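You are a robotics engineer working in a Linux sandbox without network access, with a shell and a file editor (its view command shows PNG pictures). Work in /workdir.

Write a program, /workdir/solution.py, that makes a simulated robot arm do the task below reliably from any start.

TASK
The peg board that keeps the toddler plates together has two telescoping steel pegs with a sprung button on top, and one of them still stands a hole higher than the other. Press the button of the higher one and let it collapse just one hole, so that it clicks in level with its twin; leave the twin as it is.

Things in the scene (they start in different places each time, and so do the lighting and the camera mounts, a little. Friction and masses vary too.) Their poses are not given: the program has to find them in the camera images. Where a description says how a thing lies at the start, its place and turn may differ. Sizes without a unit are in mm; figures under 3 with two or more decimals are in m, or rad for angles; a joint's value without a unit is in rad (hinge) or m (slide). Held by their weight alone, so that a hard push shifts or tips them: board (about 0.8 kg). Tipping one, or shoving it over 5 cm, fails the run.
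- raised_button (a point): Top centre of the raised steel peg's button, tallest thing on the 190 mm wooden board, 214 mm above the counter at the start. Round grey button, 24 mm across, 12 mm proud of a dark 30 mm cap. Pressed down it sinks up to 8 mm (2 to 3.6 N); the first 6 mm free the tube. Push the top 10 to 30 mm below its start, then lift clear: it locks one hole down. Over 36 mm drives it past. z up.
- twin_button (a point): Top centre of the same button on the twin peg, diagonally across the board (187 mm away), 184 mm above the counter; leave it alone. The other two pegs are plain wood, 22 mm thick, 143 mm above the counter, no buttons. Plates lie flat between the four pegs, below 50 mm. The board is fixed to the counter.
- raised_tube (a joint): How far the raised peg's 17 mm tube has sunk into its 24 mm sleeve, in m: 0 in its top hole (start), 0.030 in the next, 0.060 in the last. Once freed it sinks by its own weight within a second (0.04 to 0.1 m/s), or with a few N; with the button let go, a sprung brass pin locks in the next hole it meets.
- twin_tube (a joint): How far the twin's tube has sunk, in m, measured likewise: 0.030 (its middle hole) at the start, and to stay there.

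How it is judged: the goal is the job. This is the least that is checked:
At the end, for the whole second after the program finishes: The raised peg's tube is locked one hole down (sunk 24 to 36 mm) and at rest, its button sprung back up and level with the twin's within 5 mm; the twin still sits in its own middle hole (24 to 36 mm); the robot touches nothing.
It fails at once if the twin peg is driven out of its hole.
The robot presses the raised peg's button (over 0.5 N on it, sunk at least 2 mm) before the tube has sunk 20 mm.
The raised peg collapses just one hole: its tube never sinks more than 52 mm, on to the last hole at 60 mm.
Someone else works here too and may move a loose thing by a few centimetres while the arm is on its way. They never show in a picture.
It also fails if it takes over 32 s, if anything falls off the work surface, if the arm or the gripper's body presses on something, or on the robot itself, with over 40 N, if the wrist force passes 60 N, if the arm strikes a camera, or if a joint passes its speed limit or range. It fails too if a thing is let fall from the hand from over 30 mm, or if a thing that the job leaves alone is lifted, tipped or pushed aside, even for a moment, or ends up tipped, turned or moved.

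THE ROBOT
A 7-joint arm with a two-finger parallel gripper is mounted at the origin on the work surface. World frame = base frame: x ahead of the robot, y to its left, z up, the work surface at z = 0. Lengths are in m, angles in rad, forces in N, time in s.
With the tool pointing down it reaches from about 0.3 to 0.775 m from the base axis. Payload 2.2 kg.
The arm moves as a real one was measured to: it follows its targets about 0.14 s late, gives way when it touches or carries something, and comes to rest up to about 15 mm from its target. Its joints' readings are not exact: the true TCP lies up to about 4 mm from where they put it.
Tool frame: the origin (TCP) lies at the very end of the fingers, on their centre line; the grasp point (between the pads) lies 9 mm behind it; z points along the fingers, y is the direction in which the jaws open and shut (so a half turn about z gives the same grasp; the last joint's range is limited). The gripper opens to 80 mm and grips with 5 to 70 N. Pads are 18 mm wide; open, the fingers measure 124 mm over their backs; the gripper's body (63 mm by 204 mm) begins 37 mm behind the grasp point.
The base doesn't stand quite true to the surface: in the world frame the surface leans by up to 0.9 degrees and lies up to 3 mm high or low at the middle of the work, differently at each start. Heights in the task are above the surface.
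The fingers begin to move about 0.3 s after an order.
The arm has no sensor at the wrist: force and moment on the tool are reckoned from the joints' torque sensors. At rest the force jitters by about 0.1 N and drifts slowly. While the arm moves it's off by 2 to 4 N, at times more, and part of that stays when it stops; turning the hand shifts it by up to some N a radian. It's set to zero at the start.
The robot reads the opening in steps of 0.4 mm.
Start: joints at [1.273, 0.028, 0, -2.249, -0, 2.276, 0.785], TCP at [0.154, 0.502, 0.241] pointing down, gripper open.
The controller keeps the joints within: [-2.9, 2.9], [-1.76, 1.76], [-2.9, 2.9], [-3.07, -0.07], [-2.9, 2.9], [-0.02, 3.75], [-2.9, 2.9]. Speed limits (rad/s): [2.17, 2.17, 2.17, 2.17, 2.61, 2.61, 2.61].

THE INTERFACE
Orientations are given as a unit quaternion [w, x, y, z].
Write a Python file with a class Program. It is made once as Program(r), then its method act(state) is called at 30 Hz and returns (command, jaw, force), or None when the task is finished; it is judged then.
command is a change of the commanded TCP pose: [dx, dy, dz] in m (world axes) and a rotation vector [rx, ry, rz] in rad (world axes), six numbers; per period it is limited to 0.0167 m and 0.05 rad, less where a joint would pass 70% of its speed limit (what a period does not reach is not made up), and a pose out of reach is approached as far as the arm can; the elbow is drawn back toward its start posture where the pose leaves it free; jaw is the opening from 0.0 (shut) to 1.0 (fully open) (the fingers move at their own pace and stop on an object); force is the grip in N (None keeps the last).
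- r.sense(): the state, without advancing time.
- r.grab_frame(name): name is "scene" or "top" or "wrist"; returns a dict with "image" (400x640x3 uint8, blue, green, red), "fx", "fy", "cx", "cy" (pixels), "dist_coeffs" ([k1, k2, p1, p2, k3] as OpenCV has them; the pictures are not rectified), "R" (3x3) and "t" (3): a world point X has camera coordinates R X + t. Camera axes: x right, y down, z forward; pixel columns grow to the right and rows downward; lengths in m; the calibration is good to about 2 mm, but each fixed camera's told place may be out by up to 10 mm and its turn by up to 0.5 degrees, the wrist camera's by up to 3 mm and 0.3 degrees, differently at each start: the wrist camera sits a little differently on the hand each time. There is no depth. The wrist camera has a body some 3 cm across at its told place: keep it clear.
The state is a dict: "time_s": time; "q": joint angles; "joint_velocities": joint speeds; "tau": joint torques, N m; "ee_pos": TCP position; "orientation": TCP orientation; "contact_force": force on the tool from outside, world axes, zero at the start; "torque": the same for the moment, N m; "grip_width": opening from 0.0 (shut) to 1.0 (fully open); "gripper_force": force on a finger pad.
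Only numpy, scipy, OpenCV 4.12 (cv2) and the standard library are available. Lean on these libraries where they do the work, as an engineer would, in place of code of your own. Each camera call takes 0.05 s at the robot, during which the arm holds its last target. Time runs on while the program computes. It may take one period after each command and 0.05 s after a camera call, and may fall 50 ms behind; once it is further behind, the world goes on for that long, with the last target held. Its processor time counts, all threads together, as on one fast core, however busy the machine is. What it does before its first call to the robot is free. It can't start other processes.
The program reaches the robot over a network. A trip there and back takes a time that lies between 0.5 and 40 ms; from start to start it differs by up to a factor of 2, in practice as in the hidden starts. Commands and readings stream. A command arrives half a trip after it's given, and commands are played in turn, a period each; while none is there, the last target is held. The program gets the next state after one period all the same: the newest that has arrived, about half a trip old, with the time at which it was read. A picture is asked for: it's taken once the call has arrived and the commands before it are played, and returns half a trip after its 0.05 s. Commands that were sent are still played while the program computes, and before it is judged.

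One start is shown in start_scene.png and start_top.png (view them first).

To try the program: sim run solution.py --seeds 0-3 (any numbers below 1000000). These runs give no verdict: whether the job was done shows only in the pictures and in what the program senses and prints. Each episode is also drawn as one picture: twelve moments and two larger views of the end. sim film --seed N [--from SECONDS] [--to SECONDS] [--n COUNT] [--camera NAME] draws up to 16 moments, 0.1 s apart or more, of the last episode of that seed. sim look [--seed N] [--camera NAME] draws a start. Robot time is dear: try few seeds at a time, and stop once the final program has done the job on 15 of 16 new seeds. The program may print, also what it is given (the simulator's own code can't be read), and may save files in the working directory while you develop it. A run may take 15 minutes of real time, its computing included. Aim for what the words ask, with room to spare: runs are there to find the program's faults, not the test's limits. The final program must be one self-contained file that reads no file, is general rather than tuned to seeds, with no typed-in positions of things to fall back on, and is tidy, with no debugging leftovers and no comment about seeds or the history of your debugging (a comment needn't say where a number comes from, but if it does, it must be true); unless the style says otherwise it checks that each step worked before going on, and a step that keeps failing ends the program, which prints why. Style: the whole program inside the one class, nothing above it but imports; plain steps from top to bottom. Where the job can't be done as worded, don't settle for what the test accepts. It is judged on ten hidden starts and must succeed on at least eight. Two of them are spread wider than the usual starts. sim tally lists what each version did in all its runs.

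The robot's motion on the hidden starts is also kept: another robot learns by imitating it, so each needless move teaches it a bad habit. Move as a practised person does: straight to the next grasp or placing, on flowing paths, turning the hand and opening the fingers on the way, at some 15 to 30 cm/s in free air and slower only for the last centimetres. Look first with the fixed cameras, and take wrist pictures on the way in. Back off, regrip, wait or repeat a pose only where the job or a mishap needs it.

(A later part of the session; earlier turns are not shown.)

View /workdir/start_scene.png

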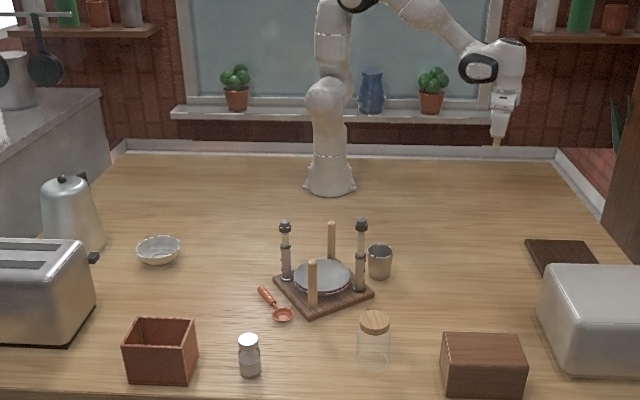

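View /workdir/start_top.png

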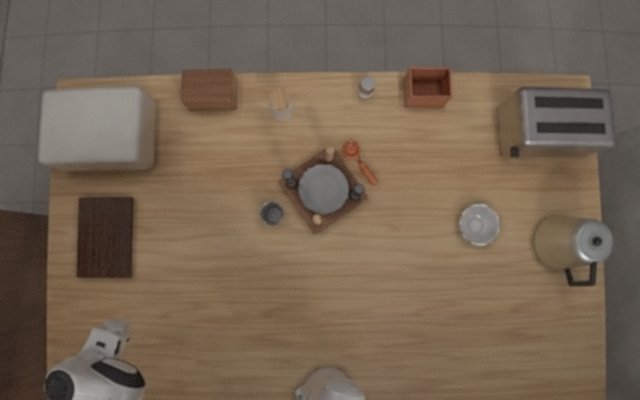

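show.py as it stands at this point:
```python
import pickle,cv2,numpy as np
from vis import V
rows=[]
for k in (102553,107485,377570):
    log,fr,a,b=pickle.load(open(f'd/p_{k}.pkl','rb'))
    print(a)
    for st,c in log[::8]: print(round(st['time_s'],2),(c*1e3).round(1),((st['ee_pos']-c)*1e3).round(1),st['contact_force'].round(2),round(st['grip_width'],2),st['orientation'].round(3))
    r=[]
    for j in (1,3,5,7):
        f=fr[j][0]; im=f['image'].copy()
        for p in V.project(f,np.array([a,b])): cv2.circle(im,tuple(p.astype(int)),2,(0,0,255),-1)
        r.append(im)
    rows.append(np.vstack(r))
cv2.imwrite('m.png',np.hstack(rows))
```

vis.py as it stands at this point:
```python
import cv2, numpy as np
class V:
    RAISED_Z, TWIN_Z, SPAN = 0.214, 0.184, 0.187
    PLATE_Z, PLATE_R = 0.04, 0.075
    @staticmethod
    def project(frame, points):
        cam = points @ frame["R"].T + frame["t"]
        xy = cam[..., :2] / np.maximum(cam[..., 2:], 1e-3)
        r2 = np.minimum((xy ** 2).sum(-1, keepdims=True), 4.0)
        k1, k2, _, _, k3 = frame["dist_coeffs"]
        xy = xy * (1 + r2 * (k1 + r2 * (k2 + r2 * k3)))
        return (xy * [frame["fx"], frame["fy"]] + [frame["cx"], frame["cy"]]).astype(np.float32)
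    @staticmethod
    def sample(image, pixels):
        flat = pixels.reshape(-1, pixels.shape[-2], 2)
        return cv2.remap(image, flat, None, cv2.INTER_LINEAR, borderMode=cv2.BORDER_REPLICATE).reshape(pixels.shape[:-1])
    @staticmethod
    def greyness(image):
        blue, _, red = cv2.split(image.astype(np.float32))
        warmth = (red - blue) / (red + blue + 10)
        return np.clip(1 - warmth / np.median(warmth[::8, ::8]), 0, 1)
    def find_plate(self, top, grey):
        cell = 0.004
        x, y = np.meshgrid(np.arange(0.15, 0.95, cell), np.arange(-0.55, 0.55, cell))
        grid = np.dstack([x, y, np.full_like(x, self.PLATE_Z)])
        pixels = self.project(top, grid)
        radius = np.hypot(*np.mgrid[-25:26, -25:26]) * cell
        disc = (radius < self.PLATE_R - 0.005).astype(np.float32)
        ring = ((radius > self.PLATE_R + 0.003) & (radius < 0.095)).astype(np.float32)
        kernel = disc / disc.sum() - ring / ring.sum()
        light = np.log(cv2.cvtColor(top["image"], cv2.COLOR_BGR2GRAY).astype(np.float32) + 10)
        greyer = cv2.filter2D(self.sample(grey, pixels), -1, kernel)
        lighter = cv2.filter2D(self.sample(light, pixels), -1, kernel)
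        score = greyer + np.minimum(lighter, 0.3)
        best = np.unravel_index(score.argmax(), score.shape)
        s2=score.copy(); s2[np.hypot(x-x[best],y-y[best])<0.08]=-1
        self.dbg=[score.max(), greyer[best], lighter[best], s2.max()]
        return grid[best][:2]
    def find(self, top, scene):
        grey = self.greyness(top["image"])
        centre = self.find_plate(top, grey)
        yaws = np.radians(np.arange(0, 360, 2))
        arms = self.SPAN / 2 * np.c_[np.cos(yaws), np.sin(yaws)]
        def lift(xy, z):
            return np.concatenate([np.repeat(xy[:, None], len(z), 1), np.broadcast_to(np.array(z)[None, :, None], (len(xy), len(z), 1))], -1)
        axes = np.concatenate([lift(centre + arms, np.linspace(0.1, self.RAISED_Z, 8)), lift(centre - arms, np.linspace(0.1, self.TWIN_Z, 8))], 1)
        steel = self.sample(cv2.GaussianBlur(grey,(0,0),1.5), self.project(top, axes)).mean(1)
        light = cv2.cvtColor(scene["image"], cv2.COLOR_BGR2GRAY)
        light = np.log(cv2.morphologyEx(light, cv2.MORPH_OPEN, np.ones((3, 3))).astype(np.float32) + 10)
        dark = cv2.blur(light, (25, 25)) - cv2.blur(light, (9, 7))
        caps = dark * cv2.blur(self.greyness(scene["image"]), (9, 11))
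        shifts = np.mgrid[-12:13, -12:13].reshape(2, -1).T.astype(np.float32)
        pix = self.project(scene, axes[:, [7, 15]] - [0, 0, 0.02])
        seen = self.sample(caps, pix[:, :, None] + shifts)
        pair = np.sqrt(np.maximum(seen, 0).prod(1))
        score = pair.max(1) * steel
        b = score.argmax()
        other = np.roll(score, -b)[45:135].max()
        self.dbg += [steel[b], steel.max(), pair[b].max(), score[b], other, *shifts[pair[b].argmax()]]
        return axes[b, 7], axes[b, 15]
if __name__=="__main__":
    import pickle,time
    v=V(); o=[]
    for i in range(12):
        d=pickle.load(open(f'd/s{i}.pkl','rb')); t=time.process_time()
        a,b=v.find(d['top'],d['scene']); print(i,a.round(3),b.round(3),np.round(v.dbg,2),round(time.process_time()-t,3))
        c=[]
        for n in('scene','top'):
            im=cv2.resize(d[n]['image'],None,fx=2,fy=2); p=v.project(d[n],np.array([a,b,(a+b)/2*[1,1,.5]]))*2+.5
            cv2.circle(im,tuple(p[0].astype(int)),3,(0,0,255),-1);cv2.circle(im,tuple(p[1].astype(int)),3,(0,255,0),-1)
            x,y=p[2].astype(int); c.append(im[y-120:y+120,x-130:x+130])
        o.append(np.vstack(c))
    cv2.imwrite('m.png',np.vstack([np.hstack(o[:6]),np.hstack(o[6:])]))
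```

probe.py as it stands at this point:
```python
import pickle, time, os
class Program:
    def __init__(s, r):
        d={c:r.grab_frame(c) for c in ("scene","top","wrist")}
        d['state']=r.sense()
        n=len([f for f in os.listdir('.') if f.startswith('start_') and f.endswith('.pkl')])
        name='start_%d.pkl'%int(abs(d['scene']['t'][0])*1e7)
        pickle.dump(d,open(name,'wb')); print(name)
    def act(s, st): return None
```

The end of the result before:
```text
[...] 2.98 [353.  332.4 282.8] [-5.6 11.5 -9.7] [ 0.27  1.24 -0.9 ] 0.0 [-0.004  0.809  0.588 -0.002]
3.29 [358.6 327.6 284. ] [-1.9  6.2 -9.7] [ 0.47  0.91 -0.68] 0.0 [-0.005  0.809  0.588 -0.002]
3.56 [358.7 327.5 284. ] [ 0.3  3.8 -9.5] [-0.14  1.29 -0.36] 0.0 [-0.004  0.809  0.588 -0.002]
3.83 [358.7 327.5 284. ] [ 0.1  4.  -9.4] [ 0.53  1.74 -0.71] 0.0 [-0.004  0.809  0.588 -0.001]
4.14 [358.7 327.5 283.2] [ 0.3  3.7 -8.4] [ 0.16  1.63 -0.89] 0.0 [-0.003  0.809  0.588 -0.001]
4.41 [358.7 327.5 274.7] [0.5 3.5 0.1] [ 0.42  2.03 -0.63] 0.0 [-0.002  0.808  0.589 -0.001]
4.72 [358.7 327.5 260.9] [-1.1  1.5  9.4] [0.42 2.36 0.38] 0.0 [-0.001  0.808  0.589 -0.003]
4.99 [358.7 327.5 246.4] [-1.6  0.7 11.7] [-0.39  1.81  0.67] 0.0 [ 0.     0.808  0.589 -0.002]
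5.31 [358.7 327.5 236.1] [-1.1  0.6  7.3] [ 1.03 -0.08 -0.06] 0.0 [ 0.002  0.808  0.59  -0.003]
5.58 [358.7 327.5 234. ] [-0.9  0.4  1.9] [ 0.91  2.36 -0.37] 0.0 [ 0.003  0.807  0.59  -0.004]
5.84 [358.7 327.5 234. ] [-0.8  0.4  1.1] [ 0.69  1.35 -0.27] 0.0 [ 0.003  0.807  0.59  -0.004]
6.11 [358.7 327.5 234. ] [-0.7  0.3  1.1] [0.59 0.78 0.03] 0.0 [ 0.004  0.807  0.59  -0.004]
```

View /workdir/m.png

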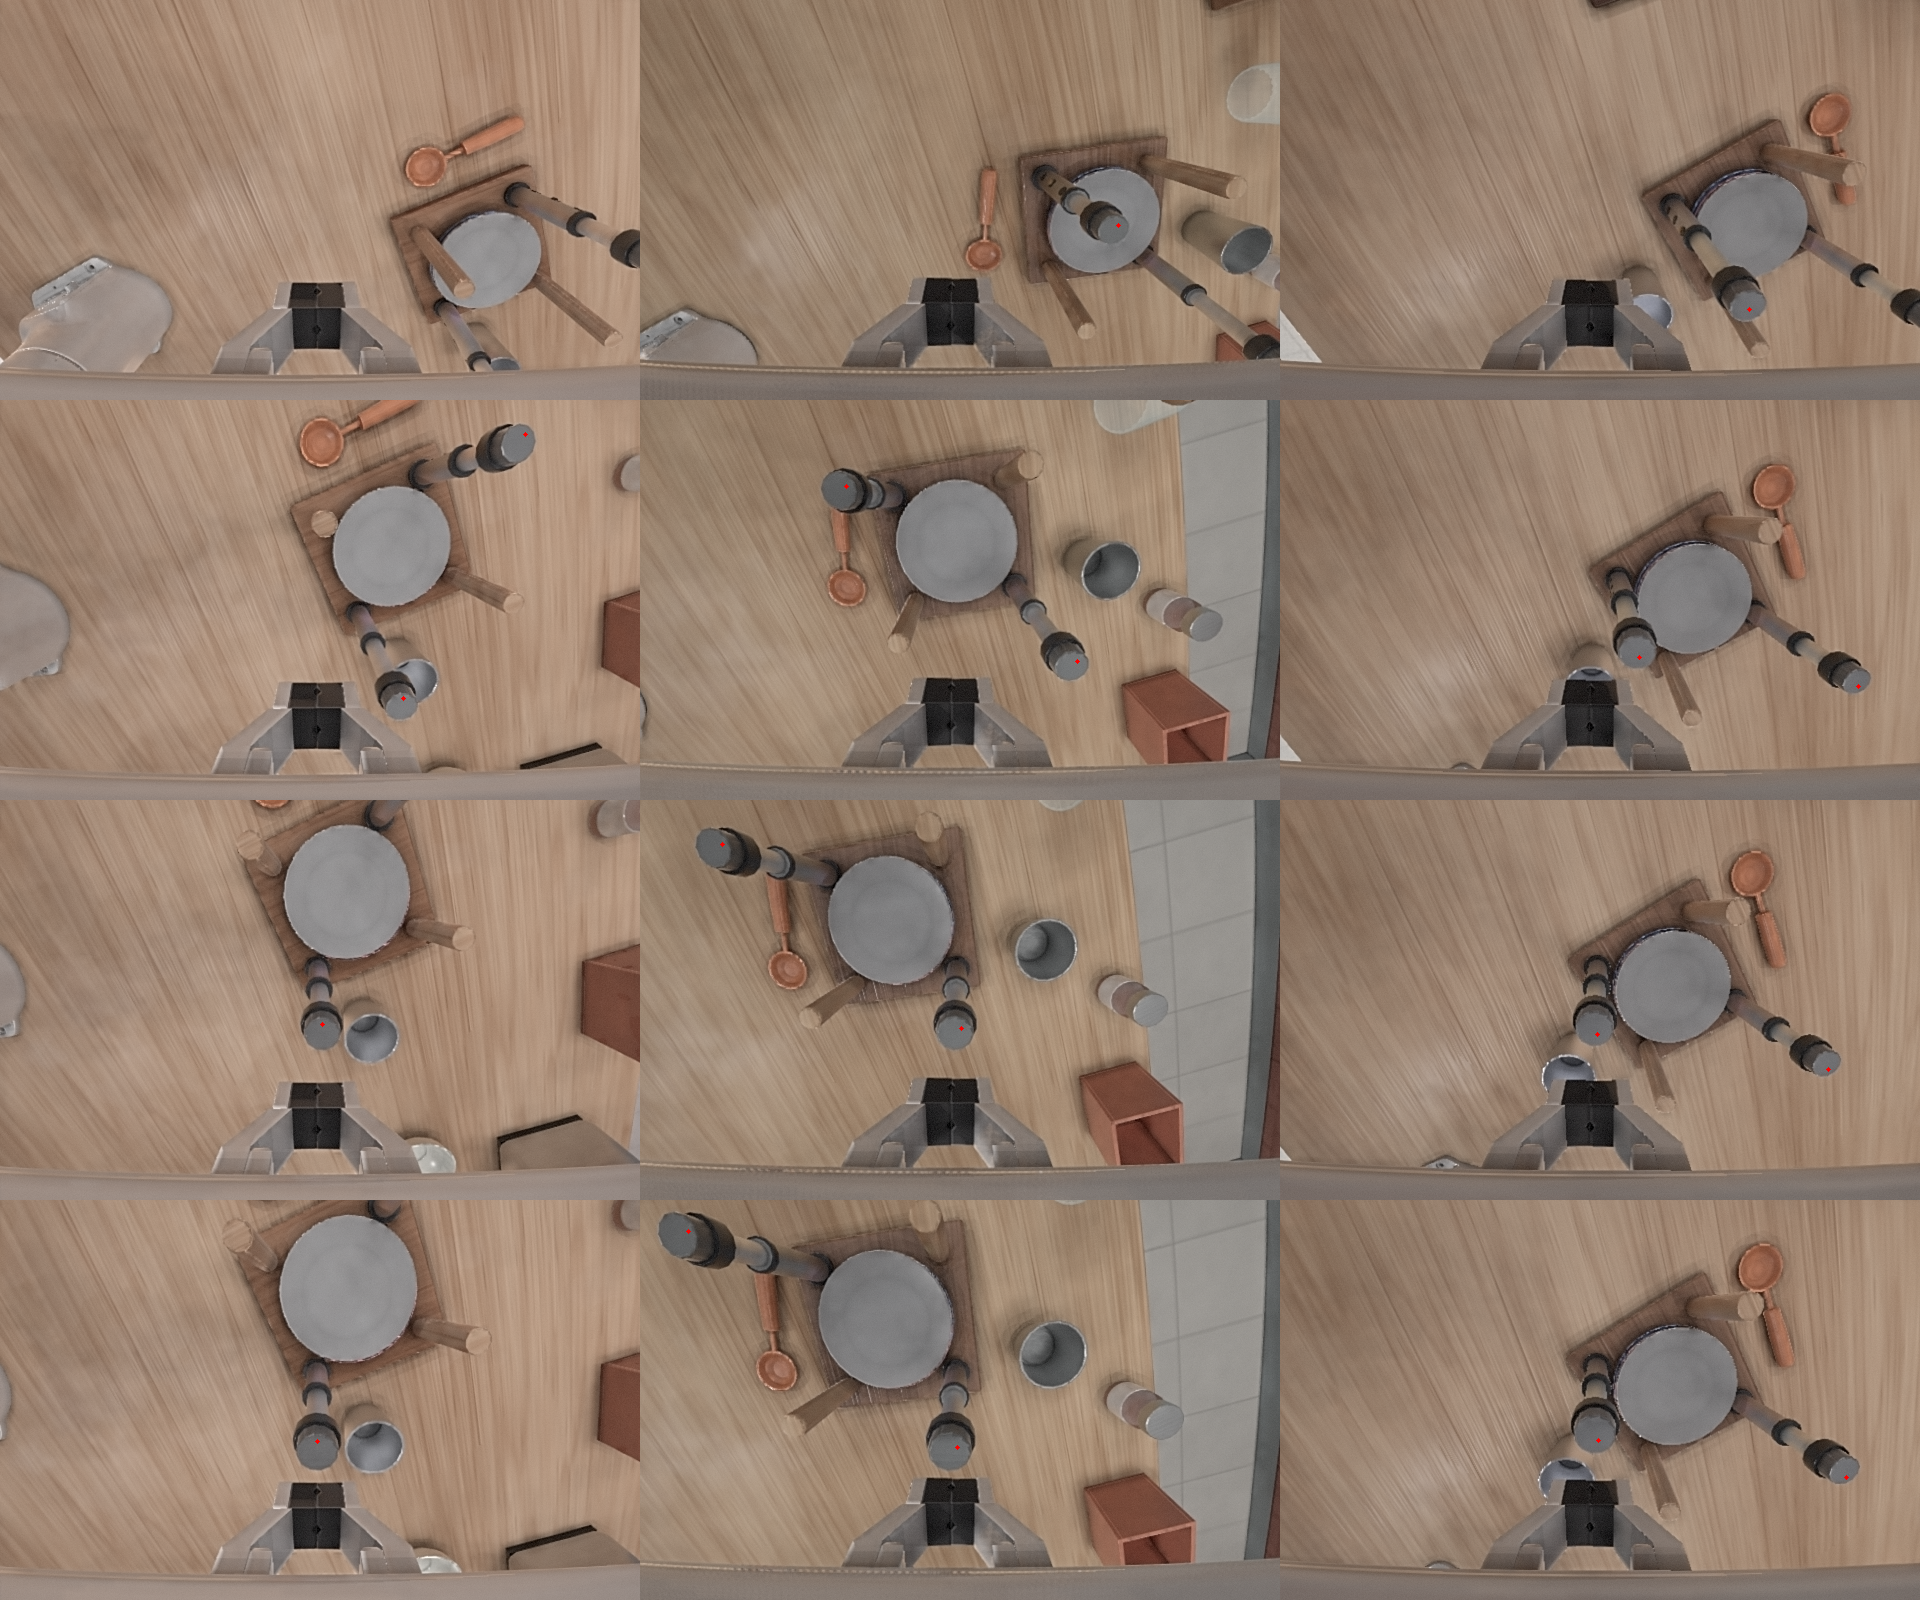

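```bash
cd /workdir; cat > wv.py <<'E'
import cv2, numpy as np, pickle, time
from vis import V
from scipy.optimize import least_squares
class W(V):
    BUTTON_R=0.012
    def find_button(self, frame, guess, reach):
        eye = -frame["R"].T @ frame["t"]
        cell=0.001
        steps = np.arange(-reach-0.025, reach+0.025, cell)
        x,y = np.meshgrid(guess[0]+steps, guess[1]+steps)
        grid=np.dstack([x,y,np.full_like(x,guess[2])])
        patch = cv2.remap(frame["image"], self.project(frame,grid), None, cv2.INTER_LINEAR).astype(np.float32)
        self.patch=patch
        return grid
rows=[]
w=W()
for k in (102553,107485,377570):
    log,fr,a,b=pickle.load(open(f'd/p_{k}.pkl','rb'))
    r=[]
    for j,p in ((2,b),(3,b),(3,a),(4,a),(6,a),(8,a)):
        f=fr[j][0]; s=np.arange(-.03,.03,.0002); x,y=np.meshgrid(p[0]+s,p[1]+s)
        r.append(cv2.remap(f['image'],w.project(f,np.dstack([x,y,x*0+p[2]])),None,cv2.INTER_CUBIC)[:300,:300])
    rows.append(np.hstack(r))
cv2.imwrite('m.png',cv2.convertScaleAbs(np.vstack(rows),alpha=1.4))
E
python3 wv.py
```

View /workdir/m.png

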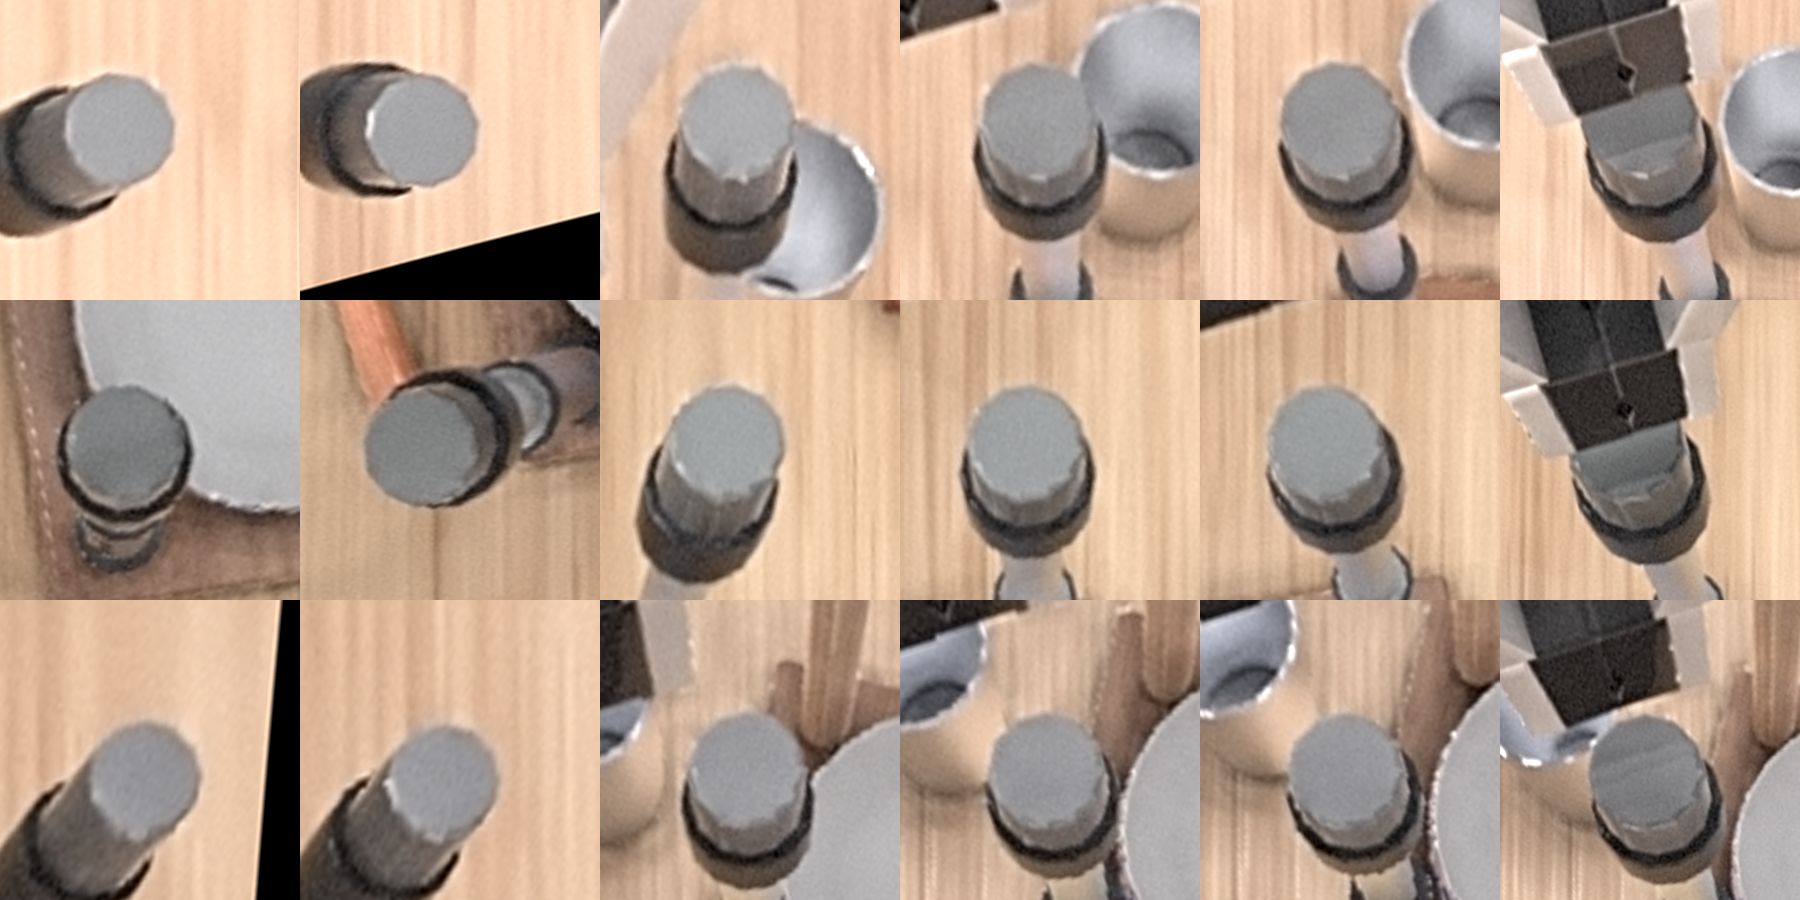

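```bash
cd /workdir; cat > wv.py <<'E'
import cv2, numpy as np, pickle, time
from vis import V
from scipy.optimize import least_squares
class W(V):
    BUTTON_R=0.0117; PROUD=0.012
    def spot_button(self, frame, guess, reach):
        cell = 0.001
        steps = np.arange(-reach - 0.016, reach + 0.016, cell)
        x, y = np.meshgrid(guess[0] + steps, guess[1] + steps)
        grid = np.dstack([x, y, np.full_like(x, guess[2])])
        top, cap = (cv2.remap(frame["image"], self.project(frame, grid - [0, 0, down]), None, cv2.INTER_LINEAR).astype(np.float32) + 10 for down in (0, self.PROUD))
        radius = np.hypot(*np.mgrid[-16:17, -16:17]) * cell
        def mean(image, inner, outer):
            ring = ((radius >= inner) & (radius <= outer)).astype(np.float32)
            return cv2.filter2D(image, -1, ring / ring.sum())
        tone = np.log(top)
        edges = np.sqrt((cv2.Sobel(tone, -1, 1, 0) ** 2 + cv2.Sobel(tone, -1, 0, 1) ** 2).sum(-1))
        edges = np.minimum(edges, 1)
        rim = mean(edges, 0.0105, 0.0125) - mean(edges, 0, 0.008)
        tint = mean(np.abs(tone[..., 2] - tone[..., 0]), 0, 0.01)
        dark = mean(tone[..., 1], 0, 0.009) - mean(np.log(cap[..., 1]), 0.0125, 0.0145)
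        score = (rim - 2 * tint + np.minimum(dark, 0.3))[16:-16, 16:-16]
        best = np.unravel_index(score.argmax(), score.shape)
        s2=score.copy(); s2[np.hypot(*(np.indices(s2.shape)-np.array(best)[:,None,None]))<10]=-1
        self.dbg=[score.max(),s2.max()]+[q[16:-16,16:-16][best] for q in (rim,tint,dark)]
        return score[best], grid[16:-16, 16:-16][best]
    def fit_button(self, frame, centre):
        eye = -frame["R"].T @ frame["t"]
        angles = np.linspace(0, 2 * np.pi, 72, endpoint=False)
        out = np.c_[np.cos(angles), np.sin(angles), 0 * angles]
        level = np.where(out @ (eye - centre) > 0, -self.PROUD, -0.0005)
        image = frame["image"].astype(np.float32)
        for window in (0.0025, 0.0012):
            radii = self.BUTTON_R + np.linspace(-window, window, 41)
            points = (centre + level[:, None] * [0, 0, 1])[:, None] + out[:, None] * radii[:, None]
            inside, outside = (cv2.remap(image, self.project(frame, points + out[:, None] * side), None, cv2.INTER_LINEAR) for side in (-0.0005, 0.0005))
            step = np.linalg.norm(np.log((inside + 20) / (outside + 20)), axis=-1)
            rays = points[np.arange(len(out)), step.argmax(1)] - eye
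            def misfit(c):
                hits = eye + rays * ((c[2] + level - eye[2]) / rays[:, 2])[:, None]
                return (np.linalg.norm(hits[:, :2] - c[:2], axis=1) - self.BUTTON_R)*1000
            fit = least_squares(misfit, centre, loss="cauchy", f_scale=0.3, x_scale=0.001, max_nfev=15)
            centre = fit.x
        return centre, np.mean(np.abs(fit.fun) < 0.5)
if __name__=="__main__":
  w=W()
  for k in (102553,107485,377570):
    log,fr,a,b=pickle.load(open(f'd/p_{k}.pkl','rb'))
    for p in (a,b):
      A=np.zeros((3,3));B=np.zeros(3)
      for j,(f,st) in enumerate(fr):
        t=time.process_time()
        s,c=w.spot_button(f,p,0.05); t1=time.process_time(); c2,q=w.fit_button(f,c)
        print(j,((st['ee_pos']-p)*1e3).round(),np.round(w.dbg,2),(c*1e3).round(1),(c2*1e3).round(1),round(q,2),round(t1-t,3),round(time.process_time()-t1,3))
        if s>.5 and q>.6:
            e=-f['R'].T@f['t'];u=(c2-e)/np.linalg.norm(c2-e);M=np.eye(3)-np.outer(u,u);A+=M;B+=M@e
      print('tri',np.linalg.lstsq(A,B,rcond=None)[0]*1e3)
E
python3 wv.py
```

```text
0 [-156.  338.   43.] [0. 0. 0. 0. 0.] [ 419.9 -179.6  214. ] [ 425.9 -211.7  203.9] 0.35 0.032 0.035
1 [-111.  233.   48.] [ 0.  0.  0. -0.  0.] [ 480.9 -145.6  214. ] [ 500.4 -207.2  186.6] 0.94 0.019 0.025
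2 [-72. 137.  61.] [0.2  0.14 0.21 0.15 0.29] [ 462.9 -137.6  214. ] [ 459.3 -118.9  226.7] 0.38 0.016 0.024
3 [-38.  62.  67.] [1.05 0.44 0.77 0.01 0.48] [ 467.9 -134.6  214. ] [ 467.6 -137.   212. ] 0.83 0.017 0.019
4 [-12.  14.  69.] [1.03 0.65 0.74 0.01 0.42] [ 467.9 -135.6  214. ] [ 467.4 -135.6  213.7] 0.78 0.02 0.017
5 [-4.  3. 69.] [1.09 0.52 0.8  0.01 0.43] [ 467.9 -135.6  214. ] [ 467.4 -135.1  214.6] 0.96 0.017 0.013
6 [-3.  2. 60.] [1.11 0.59 0.82 0.01 0.47] [ 467.9 -135.6  214. ] [ 467.6 -135.1  214.9] 0.93 0.019 0.016
7 [-1.  1. 41.] [1.11 0.59 0.82 0.   0.44] [ 467.9 -135.6  214. ] [ 467.6 -135.5  214.4] 0.92 0.017 0.016
8 [-1.  1. 22.] [0.55 0.54 0.46 0.03 0.15] [ 469.9 -131.6  214. ] [ 468.2 -134.1  213.5] 0.42 0.02 0.024
tri [ 467.38687231 -135.7464096   213.50488407]
0 [-276.  194.   73.] [ 0.  0.  0. -0.  0.] [630.1  13.6 184. ] [676.2 -29.2 157.4] 0.93 0.02 0.03
1 [-232.   90.   78.] [ 0.  0.  0. -0.  0.] [595.1  36.6 184. ] [632.   11.6 153.4] 0.36 0.021 0.033
2 [-193.   -6.   91.] [1.11 0.23 0.84 0.01 0.53] [584.1   9.6 184. ] [588.9   7.3 178.7] 0.76 0.02 0.024
3 [-158.  -82.   97.] [1.14 0.   0.86 0.01 0.49] [584.1   9.6 184. ] [582.7   9.7 185.7] 0.76 0.02 0.024
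4 [-132. -129.   99.] [0.01 0.   0.25 0.27 0.29] [543.1  -8.4 184. ] [544.8  -6.7 173.7] 0.47 0.021 0.03
5 [-125. -140.   99.] [ 0.  0.  0. -0.  0.] [540.1  59.6 184. ] [558.1 101.  116.5] 1.0 0.02 0.024
6 [-123. -141.   90.] [ 0.  0.  0. -0.  0.] [621.1 -19.4 184. ] [649.3 -10.5 142. ] 0.39 0.019 0.03
7 [-121. -142.   71.] [ 0.  0.  0. -0.  0.] [629.1 -21.4 184. ] [654.9 -13.8 149.8] 1.0 0.02 0.031
8 [-121. -142.   52.] [ 0.  0.  0. -0.  0.] [616.1 -30.4 184. ] [642.9 -23.6 150.3] 0.38 0.021 0.03
tri [583.58590586   9.68767133 184.48455119]
0 [-291.  273.   42.] [0. 0. 0. 0. 0.] [655.  -67.6 214. ] [ 678.8 -109.6  199.1] 0.35 0.025 0.034
1 [-208.  183.   58.] [0.32 0.22 0.31 0.15 0.38] [683.  -10.6 214. ] [682.4 -10.3 214.7] 0.39 0.021 0.027
2 [-128.  108.   63.] [1.11 0.48 0.84 0.02 0.48] [700.  -19.6 214. ] [698.5 -16.6 217.3] 0.78 0.02 0.022
3 [-62.  45.  67.] [1.11 0.54 0.85 0.02 0.44] [700.  -19.6 214. ] [700.2 -18.8 214.5] 0.76 0.021 0.024
4 [-19.   7.  68.] [1.12 0.12 0.86 0.02 0.53] [700.  -18.6 214. ] [700.1 -17.9 216. ] 0.83 0.02 0.021
5 [-3.  3. 65.] [1.07 0.39 0.8  0.02 0.53] [700.  -18.6 214. ] [700.2 -17.9 216.1] 0.82 0.02 0.023
6 [-3.  3. 57.] [1.09 0.35 0.82 0.01 0.51] [700.  -18.6 214. ] [700.3 -18.  215.9] 0.9 0.019 0.018
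7 [-0.  3. 39.] [1.06 0.45 0.79 0.01 0.52] [700.  -18.6 214. ] [700.3 -18.  215.8] 0.97 0.02 0.017
8 [-0.  2. 18.] [0.32 0.27 0.26 0.06 0.18] [672.  -48.6 214. ] [668.2 -51.3 210.3] 0.47 0.02 0.034
tri [700.03672098 -18.3791393  215.23923343]
0 [-181.  121.   72.] [1.05 0.47 0.78 0.02 0.48] [592.  128.6 184. ] [582.6 140.7 193.5] 0.65 0.02 0.026
1 [-98.  31.  88.] [1.07 0.8  0.8  0.02 0.5 ] [591.  131.6 184. ] [592.  130.  181.5] 0.79 0.02 0.019
2 [-18. -43.  93.] [1.04 0.67 0.77 0.01 0.51] [590.  132.6 184. ] [590.  133.5 189.3] 0.86 0.016 0.017
3 [  48. -107.   97.] [1.09 0.56 0.81 0.01 0.59] [589.  133.6 184. ] [589.9 132.9 185.8] 0.86 0.016 0.015
4 [  91. -144.   98.] [1.08 0.28 0.8  0.01 0.51] [589.  133.6 184. ] [587.2 135.  181.8] 0.83 0.015 0.015
5 [ 107. -148.   95.] [1.11 0.21 0.84 0.01 0.58] [588.  134.6 184. ] [586.9 135.2 182.3] 0.83 0.016 0.014
6 [ 107. -148.   87.] [1.11 0.03 0.84 0.01 0.53] [588.  134.6 184. ] [586.7 135.3 182.1] 0.83 0.019 0.019
7 [ 110. -149.   69.] [1.14 0.12 0.86 0.01 0.52] [588.  134.6 184. ] [586.1 135.7 182.2] 0.82 0.02 0.019
8 [ 110. -149.   48.] [0.06 0.   0.23 0.11 0.04] [597.  128.6 184. ] [602.8 125.6 188.3] 0.53 0.019 0.034
tri [589.91685284 133.00103442 186.6640786 ]
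0 [-104.  101.   41.] [1.11 0.28 0.84 0.02 0.49] [358.7 330.5 214. ] [355.5 334.8 217.8] 0.61 0.02 0.031
1 [-71.  72.  48.] [1.1  0.34 0.84 0.02 0.52] [357.7 330.5 214. ] [357.6 331.  214.9] 0.67 0.021 0.031
2 [-39.  45.  54.] [1.09 0.53 0.83 0.02 0.57] [357.7 330.5 214. ] [358.  332.1 215.6] 0.81 0.019 0.016
3 [-17.  22.  58.] [1.12 0.57 0.85 0.02 0.55] [358.7 331.5 214. ] [358.1 331.6 214.1] 0.85 0.015 0.016
4 [-3.  8. 60.] [1.07 0.58 0.81 0.02 0.61] [357.7 331.5 214. ] [357.9 331.8 214. ] 0.86 0.016 0.013
5 [ 0.  4. 61.] [1.07 0.57 0.81 0.02 0.66] [357.7 331.5 214. ] [358.  332.3 215.1] 0.81 0.018 0.015
6 [-1.  2. 58.] [1.08 0.57 0.82 0.02 0.62] [357.7 331.5 214. ] [357.8 332.2 214.8] 0.88 0.018 0.015
7 [-2.  1. 41.] [1.03 0.59 0.76 0.02 0.54] [357.7 332.5 214. ] [357.8 331.8 213.4] 0.86 0.018 0.017
8 [-1.  0. 21.] [0.9  0.58 0.63 0.02 0.44] [357.7 332.5 214. ] [357.7 331.6 213.3] 0.92 0.016 0.013
tri [357.84515249 332.1319241  215.14798891]
0 [-263.  200.   71.] [ 0.  0.  0. -0.  0.] [545.3 276.5 184. ] [599.6 232.  150.2] 0.97 0.015 0.023
1 [-230.  172.   78.] [ 0.  0.  0. -0.  0.] [556.3 208.5 184. ] [608.8 153.5 146.9] 1.0 0.015 0.026
2 [-198.  144.   84.] [1.1  0.34 0.85 0.02 0.56] [516.3 234.5 184. ] [520.3 229.1 180.1] 0.78 0.02 0.021
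3 [-176.  122.   88.] [1.08 0.39 0.81 0.02 0.56] [515.3 235.5 184. ] [520.6 229.  178.7] 0.69 0.019 0.02
4 [-162.  107.   90.] [1.13 0.38 0.87 0.02 0.57] [515.3 235.5 184. ] [521.2 228.2 176.9] 0.75 0.015 0.017
5 [-158.  103.   91.] [1.13 0.39 0.87 0.02 0.59] [515.3 235.5 184. ] [519.3 230.5 178.9] 0.72 0.014 0.017
6 [-159.  101.   88.] [1.12 0.38 0.85 0.02 0.57] [515.3 235.5 184. ] [518.9 230.8 179.3] 0.74 0.016 0.014
7 [-160.  100.   71.] [1.12 0.39 0.86 0.02 0.57] [515.3 235.5 184. ] [518.2 231.8 180.6] 0.72 0.016 0.018
8 [-159.   99.   51.] [1.13 0.34 0.87 0.02 0.54] [515.3 235.5 184. ] [519.1 231.  180.4] 0.83 0.018 0.014
tri [513.83869266 237.02994583 186.38565906]
```

```bash
cd /workdir; cat > solution.py <<'E'
import cv2
import numpy as np
from scipy.optimize import least_squares


class Program:
    """Presses the raised peg's button with shut fingers so that it drops one hole."""

    # The peg board (m)
    RAISED_Z = 0.214
    HOLE_PITCH = 0.030
    PEG_SPAN = 0.187
    PLATE_Z, PLATE_RADIUS = 0.04, 0.075
    BUTTON_RADIUS, BUTTON_PROUD = 0.0117, 0.012

    # The motion (m, s, N)
    PERIOD = 1 / 30
    LAG = 0.16
    GAIN = 4.5
    CRUISE, PRESS_SPEED, ACCELERATION = 0.28, 0.04, 0.8
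    PRESS_DEPTH = 0.020
    FORCE_LIMIT = 15.0
    GRIP = 20.0
    TRIES = 3

    def __init__(self, r):
        cv2.setNumThreads(1)
        self.robot = r
        self.state = None
        self.button = None
        self.velocity = np.zeros(3)
        self.sent = []
        self.commands = self.job()

    def act(self, state):
        self.state = state
        try:
            return next(self.commands), 0.0, self.GRIP
        except StopIteration:
            return None
        except RuntimeError as reason:
            print("Stopped:", reason)
            return None

    # ---- The job ----

    def job(self):
        # 1. Find the two steel pegs with the fixed cameras.
        pegs = self.find_pegs()

        # 2. Fly to the higher one, shutting the fingers; the wrist camera confirms its height.
        for peg in pegs:
            self.button = np.r_[peg, self.RAISED_Z]
            yield from self.approach()
            if abs(self.button[2] - self.RAISED_Z) < self.HOLE_PITCH / 2:
                break
        else:
            raise RuntimeError("neither steel peg stands in its top hole")

        # 3. Press, lift clear, and see how far the peg has dropped.
        start_z = self.button[2]
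        for _ in range(self.TRIES):
            yield from self.press()
            yield from self.rise(0.045)
            seen = yield from self.look_until_seen()
            drop = start_z - seen[2]
            if abs(drop - self.HOLE_PITCH) < 0.010:
                print(f"Done: the peg stands one hole down ({drop * 1000:.0f} mm).")
                return
            if drop > self.HOLE_PITCH:
                raise RuntimeError(f"the peg has dropped too far ({drop * 1000:.0f} mm)")
            self.button[:2] = seen[:2]
        raise RuntimeError("the peg does not drop when its button is pressed")

    def approach(self):
        """Arc over to the button and start down on it, taking two wrist pictures on the way."""
        yield from self.move(self.flight, lambda: self.offset() < 0.075, "fly to the peg")
        seen = self.look()
        if seen is not None:
            self.button[:2] = seen[:2]
        yield from self.move(self.flight, lambda: self.offset() < 0.012 and self.height() < 0.06,
                             "come in over the button")
        self.button = yield from self.look_until_seen()

    def press(self):
        """Push the button's top down by PRESS_DEPTH, or until the hand meets something hard."""
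        free_force = self.state["contact_force"]

        def pressed():
            blocked = np.linalg.norm(self.state["contact_force"] - free_force) > self.FORCE_LIMIT
            return blocked or self.height() < 0.002 - self.PRESS_DEPTH

        yield from self.move(self.descent, pressed, "press the button")

    def rise(self, height):
        """Lift the fingertips straight up to this height above the button."""
        goal = np.r_[self.state["ee_pos"][:2], self.button[2] + height]
        yield from self.move(lambda tip: self.toward(goal - tip, 0.2),
                             lambda: self.height() > height - 0.003, "lift clear")

    def look_until_seen(self):
        """Measure the button; if it is hidden, as behind the fingers, look from higher up."""
        for attempt in range(self.TRIES):
            if attempt:
                yield from self.rise(self.height() + 0.045)
            seen = self.look()
            if seen is not None:
                return seen
        raise RuntimeError("the wrist camera does not find the button")

    # ---- Motion ----

    def offset(self):
        return np.linalg.norm(self.state["ee_pos"][:2] - self.button[:2])

    def height(self):
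        return self.state["ee_pos"][2] - self.button[2]

    def toward(self, gap, top_speed):
        """The velocity that closes a gap and brakes smoothly at its end."""
        distance = max(np.linalg.norm(gap), 1e-9)
        speed = min(top_speed, np.sqrt(self.ACCELERATION * distance), self.GAIN * distance)
        return gap / distance * speed

    def flight(self, tip):
        """Velocity straight across, above the pegs, curving down as the button comes near."""
        gap = self.button - tip
        clearance = 0.015 + 0.06 * np.tanh(np.linalg.norm(gap[:2]) / 0.03)
        climb = np.clip(self.GAIN * (gap[2] + clearance), -0.12, 0.05)
        return np.r_[self.toward(gap[:2], self.CRUISE), climb]

    def descent(self, tip):
        """Velocity down onto the button, slow at the end and held back until centred on it."""
        gap = self.button - tip
        above = max(-gap[2], 0.0)
        sink = min(self.PRESS_SPEED + 2.5 * above, 0.12, self.GAIN * (self.PRESS_DEPTH + 0.003 - gap[2]))
        if above > 0.004:
            sink *= np.clip(2 - np.linalg.norm(gap[:2]) / (0.001 + 0.25 * above), 0, 1)
        return np.r_[self.toward(gap[:2], self.CRUISE), -sink]

    def move(self, law, arrived, what):
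        """Follow a velocity law until arrived() holds; the hand turns along with the base."""
        deadline = self.state["time_s"] + 6.0
        while not arrived():
            now = self.state["time_s"]
            if now > deadline:
                raise RuntimeError(f"the arm fails to {what}")
            # The arm lags, so steer from where the steps already sent will take it.
            self.sent = [(time, step) for time, step in self.sent if now - time < self.LAG - self.PERIOD / 2]
            tip = self.state["ee_pos"] + sum(step for _, step in self.sent)
            change = law(tip) - self.velocity
            self.velocity += change / max(1.0, np.linalg.norm(change) / (self.ACCELERATION * self.PERIOD))
            step = self.velocity * self.PERIOD
            turn = (tip[0] * step[1] - tip[1] * step[0]) / (tip[:2] @ tip[:2])
            self.sent.append((now, step))
            yield np.r_[step, 0.0, 0.0, turn]

    # ---- Fixed cameras ----

    def find_pegs(self):
        """The places (x, y) of the two steel pegs, the higher one first."""
        for _ in range(self.TRIES):
            top, scene = self.robot.grab_frame("top"), self.robot.grab_frame("scene")
            grey = self.greyness(top["image"])
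            plate_score, centre = self.find_plate(top, grey)
            peg_score, arm = self.find_diagonal(top, grey, scene, centre)
            self.state = self.robot.sense()
            if plate_score > 0.7 and peg_score > 0.02:
                return centre + arm, centre - arm
        raise RuntimeError("the fixed cameras do not find the peg board")

    def find_plate(self, top, grey):
        """The board's centre: a grey disc that is lighter than the wood around it."""
        cell = 0.004
        grid = self.plane(np.arange(0.15, 0.95, cell), np.arange(-0.55, 0.55, cell), self.PLATE_Z)
        pixels = self.project(top, grid)
        light = np.log(cv2.cvtColor(top["image"], cv2.COLOR_BGR2GRAY).astype(np.float32) + 10)
        radius = self.PLATE_RADIUS / cell
        greyer, lighter = (self.ring_mean(view, 0, radius - 1) - self.ring_mean(view, radius + 1, radius + 5)
                           for view in (self.sample(grey, pixels), self.sample(light, pixels)))
        score = greyer + np.minimum(lighter, 0.3)
        best = np.unravel_index(score.argmax(), score.shape)
        return score[best], grid[best][:2]

    def find_diagonal(self, top, grey, scene, centre):
        """The step from the board's centre to the raised peg, by trying every turn of the board."""
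        turns = np.radians(np.arange(0, 360, 2))
        arms = self.PEG_SPAN / 2 * np.c_[np.cos(turns), np.sin(turns)]
        raised = np.c_[centre + arms, np.full_like(turns, self.RAISED_Z)]
        twin = np.c_[centre - arms, np.full_like(turns, self.RAISED_Z - self.HOLE_PITCH)]
        buttons = np.stack([raised, twin], axis=1)

        # From above, both pegs are grey along their length.
        shafts = buttons[:, :, None] - np.outer(np.linspace(0, 0.1, 8), [0, 0, 1])
        steel = self.sample(cv2.GaussianBlur(grey, (0, 0), 1.5), self.project(top, shafts)).mean((1, 2))

        # From the side, both caps are dark blobs; a shift common to both absorbs the calibration error.
        matt = cv2.morphologyEx(cv2.cvtColor(scene["image"], cv2.COLOR_BGR2GRAY), cv2.MORPH_OPEN, np.ones((3, 3)))
        light = np.log(matt.astype(np.float32) + 10)
        dark = np.maximum(cv2.blur(light, (25, 25)) - cv2.blur(light, (9, 7)), 0)
        blobs = dark * cv2.blur(self.greyness(scene["image"]), (9, 11))
        shifts = np.mgrid[-14:15, -14:15].reshape(2, -1).T.astype(np.float32)
        caps = self.sample(blobs, self.project(scene, buttons - [0, 0, 0.02])[:, :, None] + shifts)

        score = steel * np.sqrt(np.abs(caps.prod(1)).max(1))
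        return score.max(), arms[score.argmax()]

    # ---- Wrist camera ----

    def look(self):
        """The top centre of the button near the expected one, in whichever hole it is, or None."""
        frame = self.robot.grab_frame("wrist")
        found = None
        for holes in range(3):
            score, spot = self.spot_button(frame, self.button - [0, 0, holes * self.HOLE_PITCH])
            if score > 0.7:
                centre, support = self.fit_button(frame, spot)
                if support > 0.6 and abs(centre[2] - spot[2]) < 0.6 * self.HOLE_PITCH:
                    found = centre
                    break
        self.state = self.robot.sense()
        return found

    def spot_button(self, frame, guess):
        """Search level with the guess for an even grey disc with a sharp rim above a dark cap."""
        cell, border = 0.001, 16
        steps = np.arange(-0.076, 0.076, cell)
        grid = self.plane(guess[0] + steps, guess[1] + steps, guess[2])
        tone, cap_tone = (np.log(self.sample(frame["image"], self.project(frame, grid - [0, 0, down]))
                                 .astype(np.float32) + 10) for down in (0, self.BUTTON_PROUD))
        slope = cv2.Sobel(tone, -1, 1, 0) ** 2 + cv2.Sobel(tone, -1, 0, 1) ** 2
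        edges = np.minimum(np.sqrt(slope.sum(-1)), 1)
        rim = self.ring_mean(edges, 10.5, 12.5) - self.ring_mean(edges, 0, 8)
        tint = self.ring_mean(np.abs(tone[..., 2] - tone[..., 0]), 0, 10)
        cap = self.ring_mean(tone[..., 1], 0, 9) - self.ring_mean(cap_tone[..., 1], 12.5, 14.5)
        inner = np.s_[border:-border, border:-border]
        score = (rim - 2 * tint + np.minimum(cap, 0.3))[inner]
        best = np.unravel_index(score.argmax(), score.shape)
        return score[best], grid[inner][best]

    def fit_button(self, frame, centre):
        """Fit the button's outline (far rim, near foot) in 3D; also give the share of it that fits."""
        eye = -frame["R"].T @ frame["t"]
        angles = np.linspace(0, 2 * np.pi, 72, endpoint=False)
        outward = np.c_[np.cos(angles), np.sin(angles), np.zeros_like(angles)]
        level = np.where(outward @ (eye - centre) > 0, -self.BUTTON_PROUD, -0.0005)
        image = frame["image"].astype(np.float32) + 20

        def misfit_mm(candidate, rays):
            hits = eye + rays * ((candidate[2] + level - eye[2]) / rays[:, 2])[:, None]
            return 1000 * (np.linalg.norm(hits[:, :2] - candidate[:2], axis=1) - self.BUTTON_RADIUS)

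        for window in (0.0025, 0.0012):
            radii = self.BUTTON_RADIUS + np.linspace(-window, window, 41)
            spokes = (centre + np.outer(level, [0, 0, 1]))[:, None] + outward[:, None] * radii[:, None]
            inside, outside = (self.sample(image, self.project(frame, spokes + outward[:, None] * side))
                               for side in (-0.0005, 0.0005))
            contrast = np.linalg.norm(np.log(inside / outside), axis=-1)
            edge = spokes[np.arange(len(angles)), contrast.argmax(1)]
            fit = least_squares(misfit_mm, centre, args=(edge - eye,), loss="cauchy", f_scale=0.3,
                                x_scale=0.001, max_nfev=15)
            centre = fit.x
        return centre, np.mean(np.abs(fit.fun) < 0.5)

    # ---- Picture helpers ----

    @staticmethod
    def plane(xs, ys, z):
        x, y = np.meshgrid(xs, ys)
        return np.dstack([x, y, np.full_like(x, z)])

    @staticmethod
    def project(frame, points):
        """Pixels of world points; vectorised here as cv2.projectPoints is slow on whole grids."""
        camera = points @ frame["R"].T + frame["t"]
        x, y = (camera[..., axis] / np.maximum(camera[..., 2], 1e-3) for axis in (0, 1))
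        k1, k2, p1, p2, k3 = frame["dist_coeffs"]
        r2 = np.minimum(x * x + y * y, 4.0)
        radial = 1 + r2 * (k1 + r2 * (k2 + r2 * k3))
        u = x * radial + 2 * p1 * x * y + p2 * (r2 + 2 * x * x)
        v = y * radial + 2 * p2 * x * y + p1 * (r2 + 2 * y * y)
        return np.stack([u * frame["fx"] + frame["cx"], v * frame["fy"] + frame["cy"]], -1).astype(np.float32)

    @staticmethod
    def sample(image, pixels):
        rows = pixels.reshape(-1, pixels.shape[-2], 2)
        values = cv2.remap(image, rows, None, cv2.INTER_LINEAR, borderMode=cv2.BORDER_REPLICATE)
        return values.reshape(pixels.shape[:-1] + image.shape[2:])

    @staticmethod
    def ring_mean(image, inner, outer):
        """The mean over a ring (radii in pixels) around every pixel."""
        size = int(outer)
        radius = np.hypot(*np.mgrid[-size:size + 1, -size:size + 1])
        ring = ((radius >= inner) & (radius <= outer)).astype(np.float32)
        return cv2.filter2D(image, -1, ring / ring.sum())

    @staticmethod
    def greyness(image):
        """1 where the picture is neutral grey, 0 where it is as warm as the wooden counter."""
        blue, _, red = cv2.split(image.astype(np.float32))
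        warmth = (red - blue) / (red + blue + 10)
        return np.clip(1 - warmth / np.median(warmth[::8, ::8]), 0, 1)
E
cat > mkdev.sh <<'E'
(sed 's/^class Program:/class Base:/' solution.py; cat <<'F'

import pickle
class Program(Base):
    def __init__(s,r):
        super().__init__(r); s.log=[]; s.fr=[]
    def find_plate(s,top,grey):
        o=super().find_plate(top,grey); s.top=top; s.ps=o[0]; return o
    def find_diagonal(s,top,grey,scene,c):
        o=super().find_diagonal(top,grey,scene,c); s.scene=scene; print('fixed',round(s.ps,2),round(o[0],2),((c+o[1])*1e3).round()); return o
    def spot_button(s,f,g):
        o=super().spot_button(f,g); s.fr.append((f,g,s.state)); s.sc=o[0]; return o
    def fit_button(s,f,c):
        o=super().fit_button(f,c); print('  t %.2f h %.0f z0 %.0f sc %.2f sup %.2f'%(s.state['time_s'],s.height()*1e3,c[2]*1e3,s.sc,o[1]),(o[0]*1e3).round(1)); return o
    def look(s):
        o=super().look()
        if o is None: print('  t %.2f MISS'%s.state['time_s'])
        return o
    def act(s,st):
        o=super().act(st); s.log.append((st,None if o is None else o[0],s.button.copy()))
        if o is None:
            h=np.array([l[0]['ee_pos']-l[2] for l in s.log])*1e3
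            print('depth %.1f max lateral in contact %.1f'%(-h[:,2].min(),np.linalg.norm(h[h[:,2]<1,:2],axis=1).max()))
            name='d/r_%d.pkl'%int(abs(s.scene['t'][0])*1e7); print(name)
            pickle.dump((s.log,s.fr,s.top,s.scene,s.robot.grab_frame('scene')),open(name,'wb'))
        return o
F
) > dev.py
E
bash mkdev.sh; python3 - <<'E'
import pickle,numpy as np,time
from solution import Program
class R:
    def grab_frame(s,n): return s.d[n]
    def sense(s): return {}
for i in range(12):
    r=R(); r.d=pickle.load(open(f'd/s{i}.pkl','rb')); t=time.process_time(); print(i,np.round(Program(r).find_pegs()[0],3),round(time.process_time()-t,3))
E
sim run dev.py --seeds 0-2
```

```text
0 [ 0.47 -0.13] 0.095
1 [0.462 0.025] 0.084
2 [ 0.611 -0.177] 0.084
3 [ 0.604 -0.084] 0.085
4 [ 0.56  -0.152] 0.075
5 [0.581 0.108] 0.075
6 [ 0.648 -0.078] 0.079
7 [ 0.705 -0.018] 0.075
8 [0.359 0.328] 0.071
9 [ 0.43  -0.083] 0.065
10 [ 0.639 -0.115] 0.083
11 [ 0.562 -0.144] 0.079
seed 0: ran (10.97 s)
  peaks (forces smoothed over 0.04 s; joint_speed as a share of its limit): {'wrist_N': 14.32, 'joint_speed': 0.3}
  printed:
    fixed 1.2 0.16 [ 470. -130.]
      t 2.70 h 76 z0 214 sc 1.06 sup 0.85 [ 466.  -134.8  214.9]
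      t 3.15 h 58 z0 214 sc 1.07 sup 0.79 [ 466.4 -135.2  215.5]
      t 5.40 h 44 z0 185 sc 1.04 sup 0.72 [ 473.1 -137.   199.5]
      t 7.49 h 43 z0 185 sc 1.07 sup 0.76 [ 473.4 -137.   198.8]
      t 9.57 h 43 z0 185 sc 1.03 sup 0.69 [ 473.6 -137.1  199.3]
    Stopped: the peg does not drop when its button is pressed
    depth 26.2 max lateral in contact 2.6
    d/r_102553.pkl
seed 1: ran (8.39 s)
  peaks (forces smoothed over 0.04 s; joint_speed as a share of its limit): {'wrist_N': 14.5, 'joint_speed': 0.26}
  printed:
    fixed 1.14 0.23 [462.  25.]
      t 2.20 h 80 z0 214 sc 1.08 sup 0.93 [466.7  17.3 214.4]
      t 2.69 h 58 z0 214 sc 1.11 sup 0.85 [467.2  17.  213.9]
      t 4.84 h 43 z0 214 sc 1.11 sup 0.67 [465.5  17.  208.2]
      t 6.99 h 43 z0 184 sc 1.11 sup 0.85 [467.1  16.9 184.9]
    Done: the peg stands one hole down (29 mm).
    depth 25.0 max lateral in contact 3.8
    d/r_283118.pkl
seed 2: ran (7.27 s)
  peaks (forces smoothed over 0.04 s; joint_speed as a share of its limit): {'wrist_N': 14.66, 'joint_speed': 0.33}
  printed:
    fixed 1.18 0.21 [ 611. -177.]
      t 3.10 h 75 z0 214 sc 1.12 sup 0.71 [ 604.1 -181.7  210.9]
      t 3.52 h 58 z0 214 sc 0.96 sup 0.93 [ 604.4 -181.7  210.1]
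      t 5.88 h 43 z0 210 sc 0.74 sup 0.51 [ 622.4 -185.8  218.2]
      t 5.88 h 43 z0 180 sc 1.00 sup 0.83 [ 604.5 -181.2  180.4]
    Done: the peg stands one hole down (30 mm).
    depth 31.4 max lateral in contact 3.8
    d/r_44287.pkl
seed 0 drawn, picture: /workdir/pics/film_18_0.png
seed 1 drawn, picture: /workdir/pics/film_18_1.png
seed 2 drawn, picture: /workdir/pics/film_18_2.png
3 run
```

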